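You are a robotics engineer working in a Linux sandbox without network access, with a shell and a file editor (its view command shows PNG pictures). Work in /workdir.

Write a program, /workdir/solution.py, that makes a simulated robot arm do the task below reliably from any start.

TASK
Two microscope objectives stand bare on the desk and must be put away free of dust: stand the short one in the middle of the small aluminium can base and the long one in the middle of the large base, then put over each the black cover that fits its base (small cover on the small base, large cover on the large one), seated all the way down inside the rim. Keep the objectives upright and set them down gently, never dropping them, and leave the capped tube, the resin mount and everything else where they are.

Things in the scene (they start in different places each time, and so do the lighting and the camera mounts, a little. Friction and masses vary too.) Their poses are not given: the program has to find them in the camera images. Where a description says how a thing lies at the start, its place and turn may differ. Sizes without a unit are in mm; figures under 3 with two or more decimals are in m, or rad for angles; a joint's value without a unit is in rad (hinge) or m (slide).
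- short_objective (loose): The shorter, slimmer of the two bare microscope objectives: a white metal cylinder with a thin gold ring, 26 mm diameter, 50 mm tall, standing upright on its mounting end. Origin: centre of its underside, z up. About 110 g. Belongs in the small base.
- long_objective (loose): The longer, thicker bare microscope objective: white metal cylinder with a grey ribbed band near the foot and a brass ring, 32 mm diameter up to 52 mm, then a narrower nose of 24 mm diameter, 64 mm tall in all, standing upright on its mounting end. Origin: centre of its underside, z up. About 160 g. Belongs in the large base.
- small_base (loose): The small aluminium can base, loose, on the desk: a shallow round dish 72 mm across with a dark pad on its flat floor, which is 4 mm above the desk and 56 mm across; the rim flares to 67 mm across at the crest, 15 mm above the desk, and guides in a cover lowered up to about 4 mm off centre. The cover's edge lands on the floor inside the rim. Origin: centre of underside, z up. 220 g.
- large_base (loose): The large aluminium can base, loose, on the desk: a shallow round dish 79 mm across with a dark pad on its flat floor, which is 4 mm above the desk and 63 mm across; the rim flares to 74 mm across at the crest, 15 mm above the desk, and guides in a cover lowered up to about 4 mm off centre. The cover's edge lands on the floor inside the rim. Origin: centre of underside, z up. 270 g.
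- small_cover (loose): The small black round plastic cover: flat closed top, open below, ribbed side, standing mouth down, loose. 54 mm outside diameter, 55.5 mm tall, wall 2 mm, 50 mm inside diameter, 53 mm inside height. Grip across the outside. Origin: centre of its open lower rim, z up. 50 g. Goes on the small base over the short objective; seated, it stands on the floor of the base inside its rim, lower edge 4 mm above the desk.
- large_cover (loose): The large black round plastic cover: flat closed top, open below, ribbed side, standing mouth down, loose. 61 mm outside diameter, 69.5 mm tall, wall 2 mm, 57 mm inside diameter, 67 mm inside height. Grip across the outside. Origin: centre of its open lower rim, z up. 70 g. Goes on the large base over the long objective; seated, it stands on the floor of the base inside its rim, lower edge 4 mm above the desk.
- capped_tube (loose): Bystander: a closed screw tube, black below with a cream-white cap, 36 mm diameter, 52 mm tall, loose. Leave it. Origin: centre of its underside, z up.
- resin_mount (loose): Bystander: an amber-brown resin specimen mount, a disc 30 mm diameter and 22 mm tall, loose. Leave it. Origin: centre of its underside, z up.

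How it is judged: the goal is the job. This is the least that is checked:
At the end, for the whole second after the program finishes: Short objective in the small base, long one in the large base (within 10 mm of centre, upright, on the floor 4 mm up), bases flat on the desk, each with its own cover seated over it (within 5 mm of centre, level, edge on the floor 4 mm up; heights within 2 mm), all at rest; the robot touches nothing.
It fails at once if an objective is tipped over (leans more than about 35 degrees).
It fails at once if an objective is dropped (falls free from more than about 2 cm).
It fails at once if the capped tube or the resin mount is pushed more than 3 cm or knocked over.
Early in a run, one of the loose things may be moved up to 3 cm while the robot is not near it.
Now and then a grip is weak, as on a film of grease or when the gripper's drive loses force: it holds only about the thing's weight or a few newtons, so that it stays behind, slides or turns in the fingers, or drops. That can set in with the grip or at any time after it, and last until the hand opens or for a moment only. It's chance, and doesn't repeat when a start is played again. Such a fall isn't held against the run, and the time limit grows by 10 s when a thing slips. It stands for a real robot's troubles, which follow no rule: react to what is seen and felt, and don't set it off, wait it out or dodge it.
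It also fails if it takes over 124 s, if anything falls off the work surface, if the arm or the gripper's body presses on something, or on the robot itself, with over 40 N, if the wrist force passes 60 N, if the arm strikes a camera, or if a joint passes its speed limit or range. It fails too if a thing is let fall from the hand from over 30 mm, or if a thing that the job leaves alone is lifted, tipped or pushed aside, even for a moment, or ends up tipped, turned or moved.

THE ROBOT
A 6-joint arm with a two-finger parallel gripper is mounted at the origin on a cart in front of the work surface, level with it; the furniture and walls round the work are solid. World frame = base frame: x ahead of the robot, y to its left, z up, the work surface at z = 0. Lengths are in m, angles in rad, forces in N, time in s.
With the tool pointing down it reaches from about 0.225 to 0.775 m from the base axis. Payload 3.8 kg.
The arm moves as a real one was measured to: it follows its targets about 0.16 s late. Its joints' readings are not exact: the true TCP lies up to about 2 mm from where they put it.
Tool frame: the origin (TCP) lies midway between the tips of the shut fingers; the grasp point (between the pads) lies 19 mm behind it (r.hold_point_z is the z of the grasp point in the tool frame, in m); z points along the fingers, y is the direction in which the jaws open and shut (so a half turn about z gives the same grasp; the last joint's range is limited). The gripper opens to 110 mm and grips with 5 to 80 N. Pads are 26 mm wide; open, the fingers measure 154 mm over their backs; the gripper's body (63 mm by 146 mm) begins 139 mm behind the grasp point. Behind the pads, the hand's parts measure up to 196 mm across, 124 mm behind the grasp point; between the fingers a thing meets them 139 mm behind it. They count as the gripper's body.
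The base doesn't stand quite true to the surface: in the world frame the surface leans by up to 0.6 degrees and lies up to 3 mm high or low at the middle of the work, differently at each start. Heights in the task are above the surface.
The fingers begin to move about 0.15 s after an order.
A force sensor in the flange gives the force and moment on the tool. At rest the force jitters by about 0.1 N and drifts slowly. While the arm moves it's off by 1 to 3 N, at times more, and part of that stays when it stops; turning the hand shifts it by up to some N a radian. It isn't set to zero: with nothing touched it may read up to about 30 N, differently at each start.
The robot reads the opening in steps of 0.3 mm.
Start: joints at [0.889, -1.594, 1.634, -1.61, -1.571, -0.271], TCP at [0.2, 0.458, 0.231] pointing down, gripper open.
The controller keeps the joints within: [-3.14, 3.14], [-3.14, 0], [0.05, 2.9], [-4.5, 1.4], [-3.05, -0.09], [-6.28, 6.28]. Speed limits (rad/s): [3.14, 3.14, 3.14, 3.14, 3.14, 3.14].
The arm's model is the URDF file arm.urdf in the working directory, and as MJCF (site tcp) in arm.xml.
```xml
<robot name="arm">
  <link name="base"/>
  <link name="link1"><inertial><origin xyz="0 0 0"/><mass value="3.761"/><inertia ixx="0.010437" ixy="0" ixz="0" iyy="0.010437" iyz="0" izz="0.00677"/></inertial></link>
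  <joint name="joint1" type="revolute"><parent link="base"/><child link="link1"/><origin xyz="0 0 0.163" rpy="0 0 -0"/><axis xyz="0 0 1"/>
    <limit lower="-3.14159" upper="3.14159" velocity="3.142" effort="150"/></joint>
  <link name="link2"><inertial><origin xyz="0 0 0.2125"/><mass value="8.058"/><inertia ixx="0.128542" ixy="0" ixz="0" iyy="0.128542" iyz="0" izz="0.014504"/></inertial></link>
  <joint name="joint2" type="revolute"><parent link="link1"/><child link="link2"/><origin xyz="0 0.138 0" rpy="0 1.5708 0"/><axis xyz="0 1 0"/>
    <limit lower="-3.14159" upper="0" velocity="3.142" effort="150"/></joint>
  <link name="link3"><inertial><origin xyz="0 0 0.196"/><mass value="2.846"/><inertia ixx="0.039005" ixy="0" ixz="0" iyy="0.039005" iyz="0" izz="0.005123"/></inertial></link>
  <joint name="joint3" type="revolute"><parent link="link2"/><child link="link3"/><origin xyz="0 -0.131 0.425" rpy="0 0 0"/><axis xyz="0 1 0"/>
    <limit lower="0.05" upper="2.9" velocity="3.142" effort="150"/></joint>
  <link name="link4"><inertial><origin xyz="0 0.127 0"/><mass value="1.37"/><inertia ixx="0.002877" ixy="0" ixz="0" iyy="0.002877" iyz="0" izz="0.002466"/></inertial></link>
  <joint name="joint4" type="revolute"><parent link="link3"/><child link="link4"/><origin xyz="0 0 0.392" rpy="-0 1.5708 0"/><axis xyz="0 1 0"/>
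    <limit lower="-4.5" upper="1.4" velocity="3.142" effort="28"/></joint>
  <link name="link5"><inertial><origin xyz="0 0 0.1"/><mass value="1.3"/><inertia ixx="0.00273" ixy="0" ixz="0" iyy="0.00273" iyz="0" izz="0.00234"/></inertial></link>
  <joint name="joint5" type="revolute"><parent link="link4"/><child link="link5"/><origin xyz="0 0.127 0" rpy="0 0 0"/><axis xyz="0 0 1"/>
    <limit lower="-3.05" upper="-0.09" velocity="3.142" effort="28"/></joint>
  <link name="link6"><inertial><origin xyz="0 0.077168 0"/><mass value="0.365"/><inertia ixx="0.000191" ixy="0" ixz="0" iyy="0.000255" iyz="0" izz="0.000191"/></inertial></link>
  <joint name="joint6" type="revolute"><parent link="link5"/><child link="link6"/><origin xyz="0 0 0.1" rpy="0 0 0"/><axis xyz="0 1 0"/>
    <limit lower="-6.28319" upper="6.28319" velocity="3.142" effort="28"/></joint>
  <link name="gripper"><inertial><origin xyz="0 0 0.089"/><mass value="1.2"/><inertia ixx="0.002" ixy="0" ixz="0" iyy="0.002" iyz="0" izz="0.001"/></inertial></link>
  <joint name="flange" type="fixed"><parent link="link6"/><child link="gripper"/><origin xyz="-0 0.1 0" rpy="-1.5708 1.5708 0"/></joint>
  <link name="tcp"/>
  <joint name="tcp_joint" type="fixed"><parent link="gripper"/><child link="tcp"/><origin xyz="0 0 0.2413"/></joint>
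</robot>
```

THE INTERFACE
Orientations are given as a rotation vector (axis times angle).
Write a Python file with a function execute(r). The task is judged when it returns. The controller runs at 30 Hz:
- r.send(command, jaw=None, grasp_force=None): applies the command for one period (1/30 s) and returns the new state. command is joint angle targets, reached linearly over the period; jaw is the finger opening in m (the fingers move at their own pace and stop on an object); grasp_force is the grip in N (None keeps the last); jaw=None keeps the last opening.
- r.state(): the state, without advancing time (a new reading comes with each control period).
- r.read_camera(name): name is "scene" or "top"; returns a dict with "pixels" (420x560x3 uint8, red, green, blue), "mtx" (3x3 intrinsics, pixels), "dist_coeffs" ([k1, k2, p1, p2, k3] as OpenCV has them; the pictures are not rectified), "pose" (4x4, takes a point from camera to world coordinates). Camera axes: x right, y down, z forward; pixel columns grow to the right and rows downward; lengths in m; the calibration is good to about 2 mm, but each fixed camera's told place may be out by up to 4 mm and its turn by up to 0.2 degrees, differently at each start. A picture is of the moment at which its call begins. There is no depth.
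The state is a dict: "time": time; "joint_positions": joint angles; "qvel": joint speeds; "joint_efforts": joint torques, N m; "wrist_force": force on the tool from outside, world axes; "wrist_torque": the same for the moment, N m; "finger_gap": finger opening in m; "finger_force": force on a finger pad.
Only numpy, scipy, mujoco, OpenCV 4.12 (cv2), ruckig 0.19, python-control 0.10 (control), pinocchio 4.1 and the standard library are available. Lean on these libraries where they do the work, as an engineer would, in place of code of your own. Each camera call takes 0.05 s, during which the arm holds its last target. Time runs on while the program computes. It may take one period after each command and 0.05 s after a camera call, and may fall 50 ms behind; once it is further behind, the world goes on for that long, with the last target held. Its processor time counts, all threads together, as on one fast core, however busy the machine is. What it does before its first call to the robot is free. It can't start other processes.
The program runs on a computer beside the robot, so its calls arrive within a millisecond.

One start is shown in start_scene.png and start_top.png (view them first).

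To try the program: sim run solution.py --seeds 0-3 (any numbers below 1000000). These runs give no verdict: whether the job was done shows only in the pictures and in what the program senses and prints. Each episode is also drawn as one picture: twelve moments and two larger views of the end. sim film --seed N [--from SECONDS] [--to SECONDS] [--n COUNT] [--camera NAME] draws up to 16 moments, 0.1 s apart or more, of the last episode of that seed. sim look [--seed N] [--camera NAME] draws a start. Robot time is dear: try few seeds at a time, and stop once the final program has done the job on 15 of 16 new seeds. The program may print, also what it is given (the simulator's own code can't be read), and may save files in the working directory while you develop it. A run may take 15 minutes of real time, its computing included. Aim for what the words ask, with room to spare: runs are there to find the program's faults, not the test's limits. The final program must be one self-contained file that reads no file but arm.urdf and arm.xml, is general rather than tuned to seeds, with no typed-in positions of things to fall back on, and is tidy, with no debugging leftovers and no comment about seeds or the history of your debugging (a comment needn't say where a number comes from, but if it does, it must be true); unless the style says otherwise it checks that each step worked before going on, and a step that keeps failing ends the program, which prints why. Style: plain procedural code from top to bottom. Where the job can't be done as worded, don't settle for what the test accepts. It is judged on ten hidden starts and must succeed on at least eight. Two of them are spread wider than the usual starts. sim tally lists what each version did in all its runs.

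```bash
cd /workdir; ls -la; cat arm.xml; sim --help; nproc
```

View /workdir/start_scene.png

View /workdir/start_top.png

```text
total 776
drwxr-xr-x  3 agent agent   4096 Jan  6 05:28 .
drwxr-xr-x 23 root  root    4096 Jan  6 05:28 ..
-rw-r--r--  1 agent agent   2853 Jan  1  1970 arm.urdf
-rw-r--r--  1 agent agent   1907 Jan  1  1970 arm.xml
drwxr-xr-x  2 agent agent   4096 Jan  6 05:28 pics
-rw-r--r--  1 agent agent 409602 Jan  1  1970 start_scene.png
-rw-r--r--  1 agent agent 359098 Jan  1  1970 start_top.png
<mujoco model="arm">
  <compiler angle="radian" eulerseq="XYZ"/>
  <worldbody>
    <body name="link1" pos="0 0 0.163" euler="0 0 -0">
      <joint name="joint1" axis="0 0 1" range="-3.14159 3.14159" armature="2.93"/>
      <inertial pos="0 0 0" mass="3.761" fullinertia="0.010437 0.010437 0.00677 0 0 0"/>
      <body name="link2" pos="0 0.138 0" euler="0 1.5708 0">
        <joint name="joint2" axis="0 1 0" range="-3.14159 0" armature="2.94"/>
        <inertial pos="0 0 0.2125" mass="8.058" fullinertia="0.128542 0.128542 0.014504 0 0 0"/>
        <body name="link3" pos="0 -0.131 0.425" euler="0 0 0">
          <joint name="joint3" axis="0 1 0" range="0.05 2.9" armature="2.6"/>
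          <inertial pos="0 0 0.196" mass="2.846" fullinertia="0.039005 0.039005 0.005123 0 0 0"/>
          <body name="link4" pos="0 0 0.392" euler="-0 1.5708 0">
            <joint name="joint4" axis="0 1 0" range="-4.5 1.4" armature="0.307"/>
            <inertial pos="0 0.127 0" mass="1.37" fullinertia="0.002877 0.002877 0.002466 0 0 0"/>
            <body name="link5" pos="0 0.127 0" euler="0 0 0">
              <joint name="joint5" axis="0 0 1" range="-3.05 -0.09" armature="0.302"/>
              <inertial pos="0 0 0.1" mass="1.3" fullinertia="0.00273 0.00273 0.00234 0 0 0"/>
              <body name="link6" pos="0 0 0.1" euler="0 0 0">
                <joint name="joint6" axis="0 1 0" range="-6.28319 6.28319" armature="0.292"/>
                <inertial pos="0 0.077168 0" mass="0.365" fullinertia="0.000191 0.000255 0.000191 0 0 0"/>
                <body name="gripper" pos="-0 0.1 0" euler="-1.5708 1.5708 0">
                  <inertial pos="0 0 0.089" mass="1.2" diaginertia="0.002 0.002 0.001"/>
                  <site name="tcp" pos="0 0 0.2413"/>
                </body>
              </body>
            </body>
          </body>
        </body>
      </body>
    </body>
  </worldbody>
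</mujoco>usage: sim [-h] {run,look,film,tally} ...

positional arguments:
  {run,look,film,tally}

options:
  -h, --help            show this help message and exit
4
```

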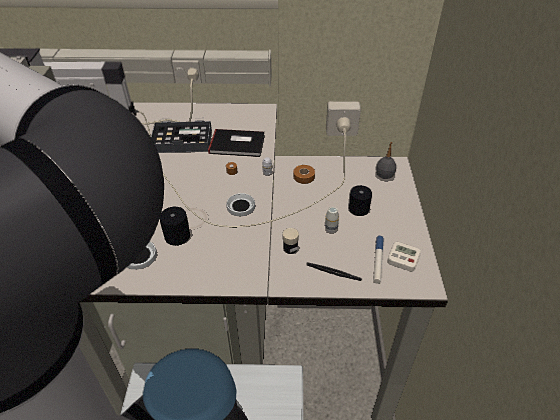

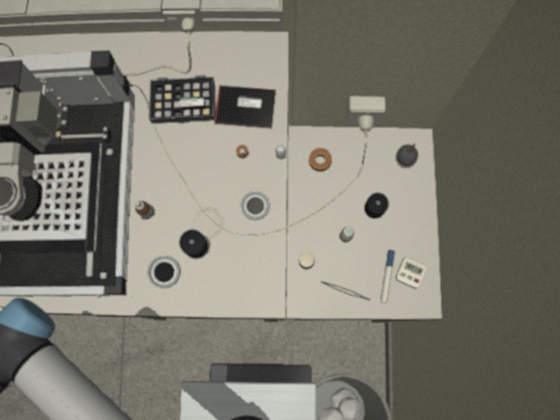

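```bash
cd /workdir; for c in run look film tally; do sim $c --help; done; sim look --seed 1 --camera top; ls pics; python3 -c "import matplotlib, PIL"; python3 -V
```

```text
usage: sim run [-h] [--seeds SEEDS] [--film] program

positional arguments:
  program

options:
  -h, --help     show this help message and exit
  --seeds SEEDS
  --film
usage: sim look [-h] [--seed SEED] [--camera CAMERA]

options:
  -h, --help       show this help message and exit
  --seed SEED
  --camera CAMERA
usage: sim film [-h] [--seed SEED] [--from START] [--to STOP] [--n N]
                [--camera CAMERA]

options:
  -h, --help       show this help message and exit
  --seed SEED
  --from START
  --to STOP
  --n N
  --camera CAMERA
usage: sim tally [-h] [program]

positional arguments:
  program

options:
  -h, --help  show this help message and exit
picture: /workdir/pics/look_1.png
look_1.png
Python 3.13.15
```

```bash
cd /workdir; for s in 2 3 4 5 6 7 8 9; do sim look --seed $s --camera top; done; python3 -c "
import cv2,numpy as np
ims=[cv2.imread(f'pics/look_{s}.png') for s in range(1,10)]
print(ims[0].shape)
cv2.imwrite('m.png',np.vstack([np.hstack(ims[i*3:i*3+3]) for i in range(3)]))"
```

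View /workdir/m.png

```text
picture: /workdir/pics/look_2.png
picture: /workdir/pics/look_3.png
picture: /workdir/pics/look_4.png
picture: /workdir/pics/look_5.png
picture: /workdir/pics/look_6.png
picture: /workdir/pics/look_7.png
picture: /workdir/pics/look_8.png
picture: /workdir/pics/look_9.png
(420, 560, 3)
```

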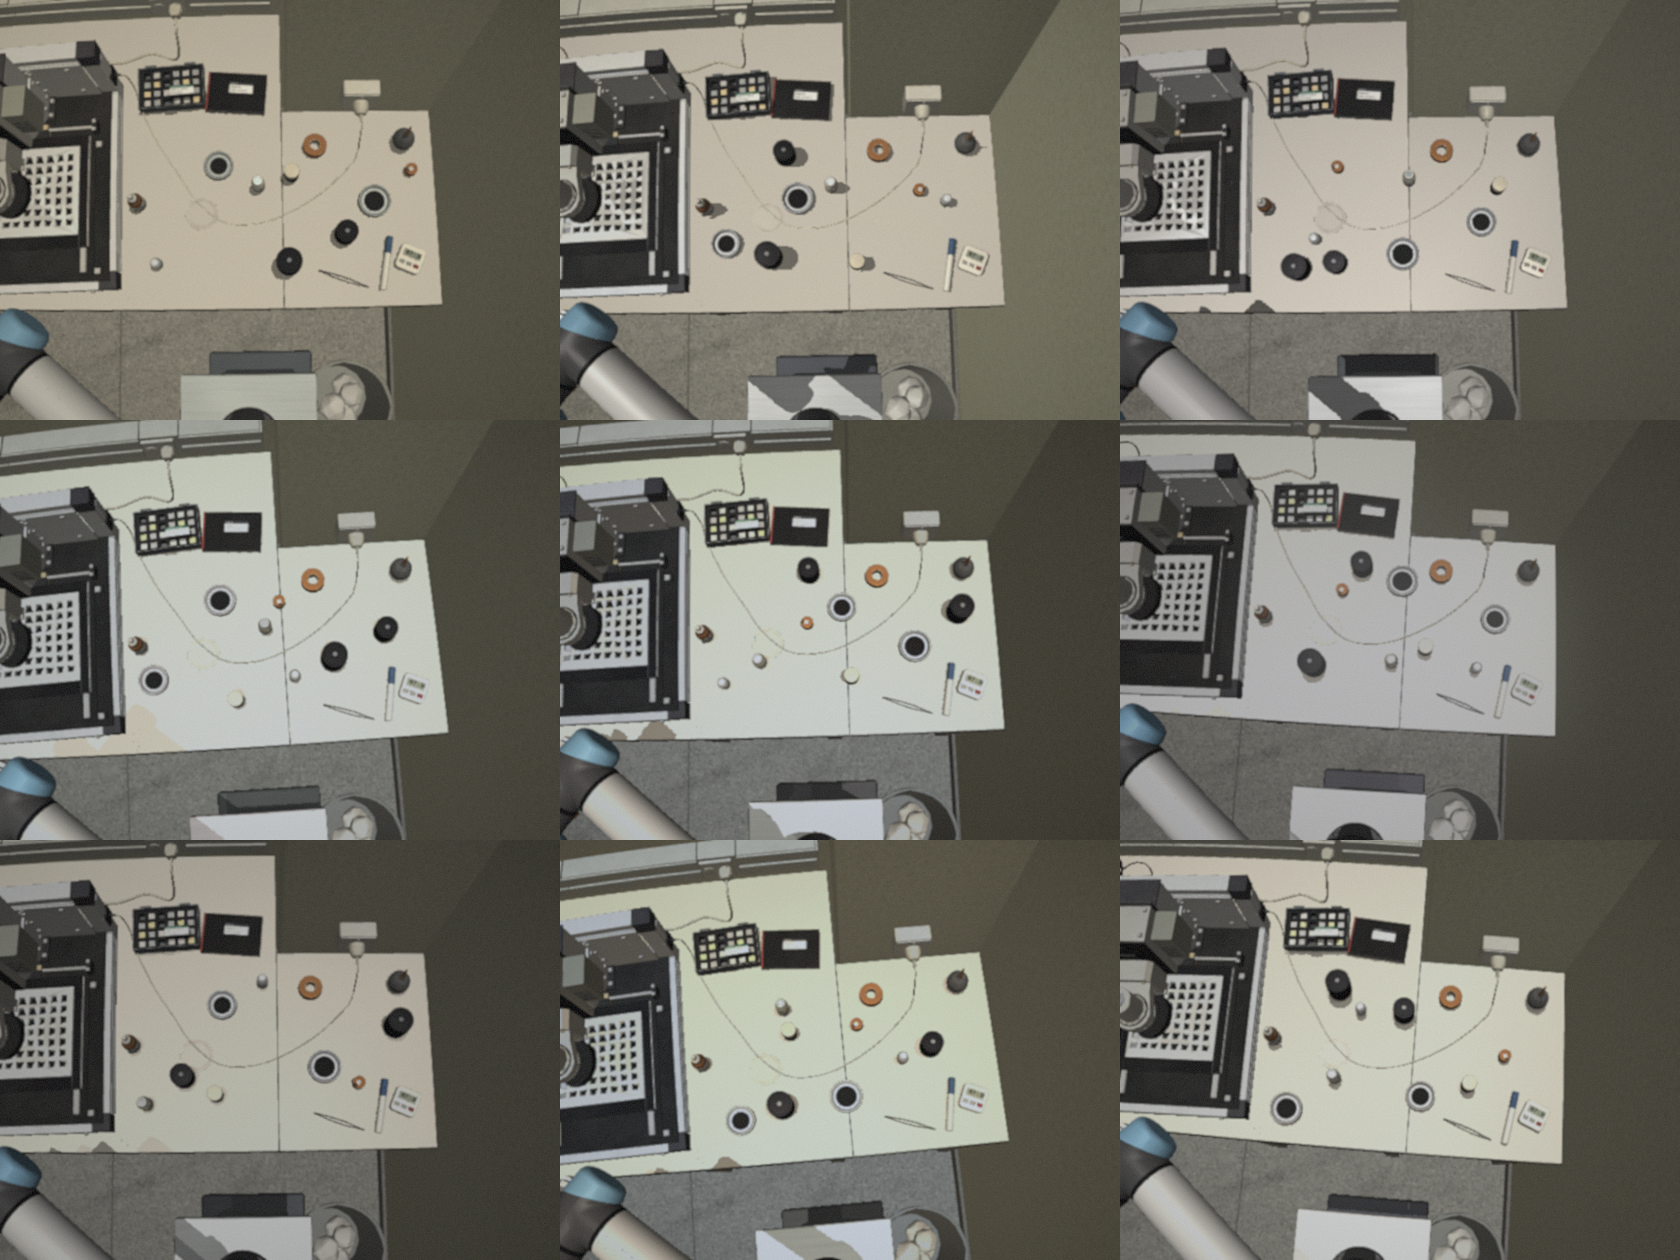

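```bash
cd /workdir; mkdir -p data; cat > probe0.py <<'E'
import numpy as np, pickle, time
def execute(r):
    np.set_printoptions(precision=4,suppress=True)
    print(r.state(), r.hold_point_z, [a for a in dir(r) if not a.startswith('_')])
    d={}
    for n in ('scene','top'):
        c=r.read_camera(n); d[n]=c
        print(n,{k:v for k,v in c.items() if k!='pixels'})
    pickle.dump(d,open('data/p0.pkl','wb'))
E
sim run probe0.py --seeds 0; ls pics
```

```text
seed 0: ran (1.4 s)
  peaks (forces smoothed over 0.04 s; joint_speed as a share of its limit): {'wrist_N': 0.03, 'joint_speed': 0.0}
  printed:
    {'time': 0.0, 'joint_positions': array([ 0.8887, -1.5943,  1.6338, -1.6103, -1.5708, -0.2713]), 'qvel': array([ 0.0001, -0.0003, -0.0006, -0.0002, -0.0004, -0.0002]), 'joint_efforts': array([ -0.0137, -23.6344, -24.5483,  -2.8055,  -0.0073,   0.0027]), 'wrist_force': array([  6.0048,  10.9276, -18.2646]), 'wrist_torque': array([ 0.4844, -0.0699,  0.1179]), 'finger_force': 0.0, 'finger_gap': 0.11046600000000001} -0.0189 ['MotionError', 'hold_point_z', 'read_camera', 'send', 'state']
    scene {'mtx': array([[472.1471,   0.    , 279.6565],
           [  0.    , 472.1471, 210.5088],
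           [  0.    ,   0.    ,   1.    ]]), 'dist_coeffs': array([0.0224, 0.    , 0.    , 0.    , 0.    ]), 'pose': array([[ 0.0073, -0.6992,  0.7149, -0.295 ],
           [-0.9996,  0.015 ,  0.0248, -0.1354],
           [-0.0281, -0.7148, -0.6988,  0.8282],
           [ 0.    ,  0.    ,  0.    ,  1.    ]])}
    top {'mtx': array([[552.3376,   0.    , 287.6735],
           [  0.    , 552.3376, 216.46  ],
           [  0.    ,   0.    ,   1.    ]]), 'dist_coeffs': array([-0.1439,  0.    ,  0.    ,  0.    ,  0.    ]), 'pose': array([[-0.0029, -0.9774,  0.2116,  0.2665],
           [-1.    ,  0.0037,  0.0036, -0.0809],
           [-0.0043, -0.2116, -0.9773,  1.3234],
           [ 0.    ,  0.    ,  0.    ,  1.    ]])}
1 run
look_1.png
look_2.png
look_3.png
look_4.png
look_5.png
look_6.png
look_7.png
look_8.png
look_9.png
```

```bash
cd /workdir; cat > ortho.py <<'E'
import numpy as np, cv2, pickle
def proj(c,P):
    T=c['pose'];Q=(P-T[:3,3])@T[:3,:3]
    x=Q[...,:2]/Q[...,2:];r2=(x**2).sum(-1,keepdims=True)
    return x*(1+c['dist_coeffs'][0]*r2)*c['mtx'][0,0]+c['mtx'][:2,2]
def ortho(c,z=0,xr=(0.1,1.05),yr=(-0.65,0.65),res=0.001):
    X,Y=np.meshgrid(np.arange(xr[1],xr[0],-res),np.arange(yr[1],yr[0],-res),indexing='ij')
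    uv=proj(c,np.stack([X,Y,0*X+z],-1)).astype(np.float32)
    im=cv2.remap(c['pixels'],uv[...,0],uv[...,1],cv2.INTER_CUBIC)[...,::-1].copy()
    for x in np.arange(0.1,1.1,0.1):
        i=int((xr[1]-x)/res);cv2.line(im,(0,i),(im.shape[1],i),(255,200,0),1);cv2.putText(im,f'{x:.1f}',(2,i-2),0,.5,(0,0,255))
    for y in np.arange(-.6,.7,0.1):
        j=int((yr[1]-y)/res);cv2.line(im,(j,0),(j,im.shape[0]),(255,200,0),1);cv2.putText(im,f'{y:.1f}',(j,14),0,.5,(0,0,255))
    return im
if __name__=='__main__':
    d=pickle.load(open('data/p0.pkl','rb'))
    cv2.imwrite('m.png',ortho(d['top']))
E
python3 ortho.py; ls -R pics | tail -5; sim look --seed 1; sim look --seed 1 --camera foo; sim film --seed 0 --n 2
```

View /workdir/m.png

```text
look_5.png
look_6.png
look_7.png
look_8.png
look_9.png
picture: /workdir/pics/look_10.png
picture: /workdir/pics/part_0_0.png
refused: cameras: scene, top
```

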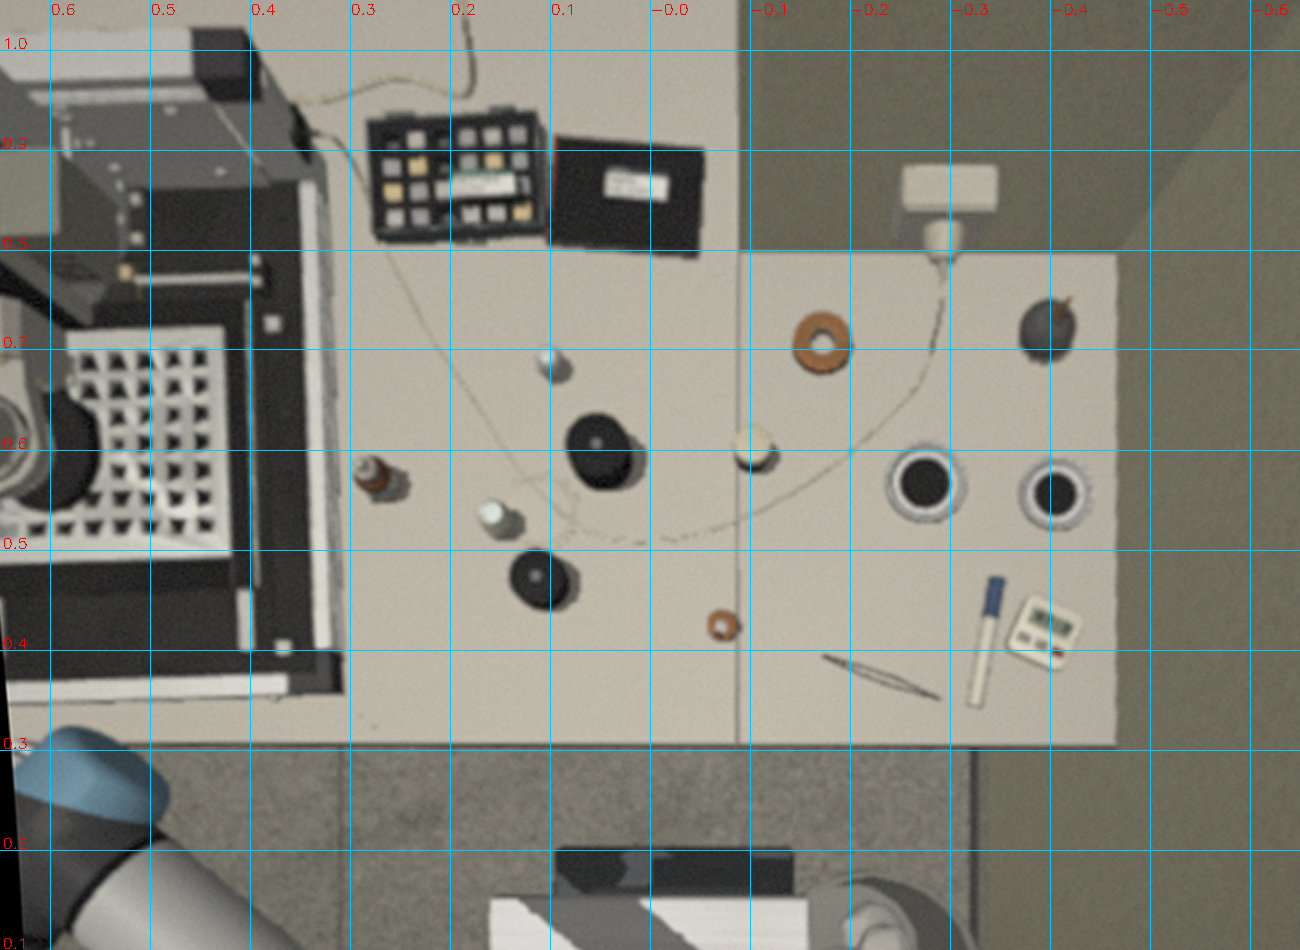

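View /workdir/pics/part_0_0.png

View /workdir/pics/look_10.png

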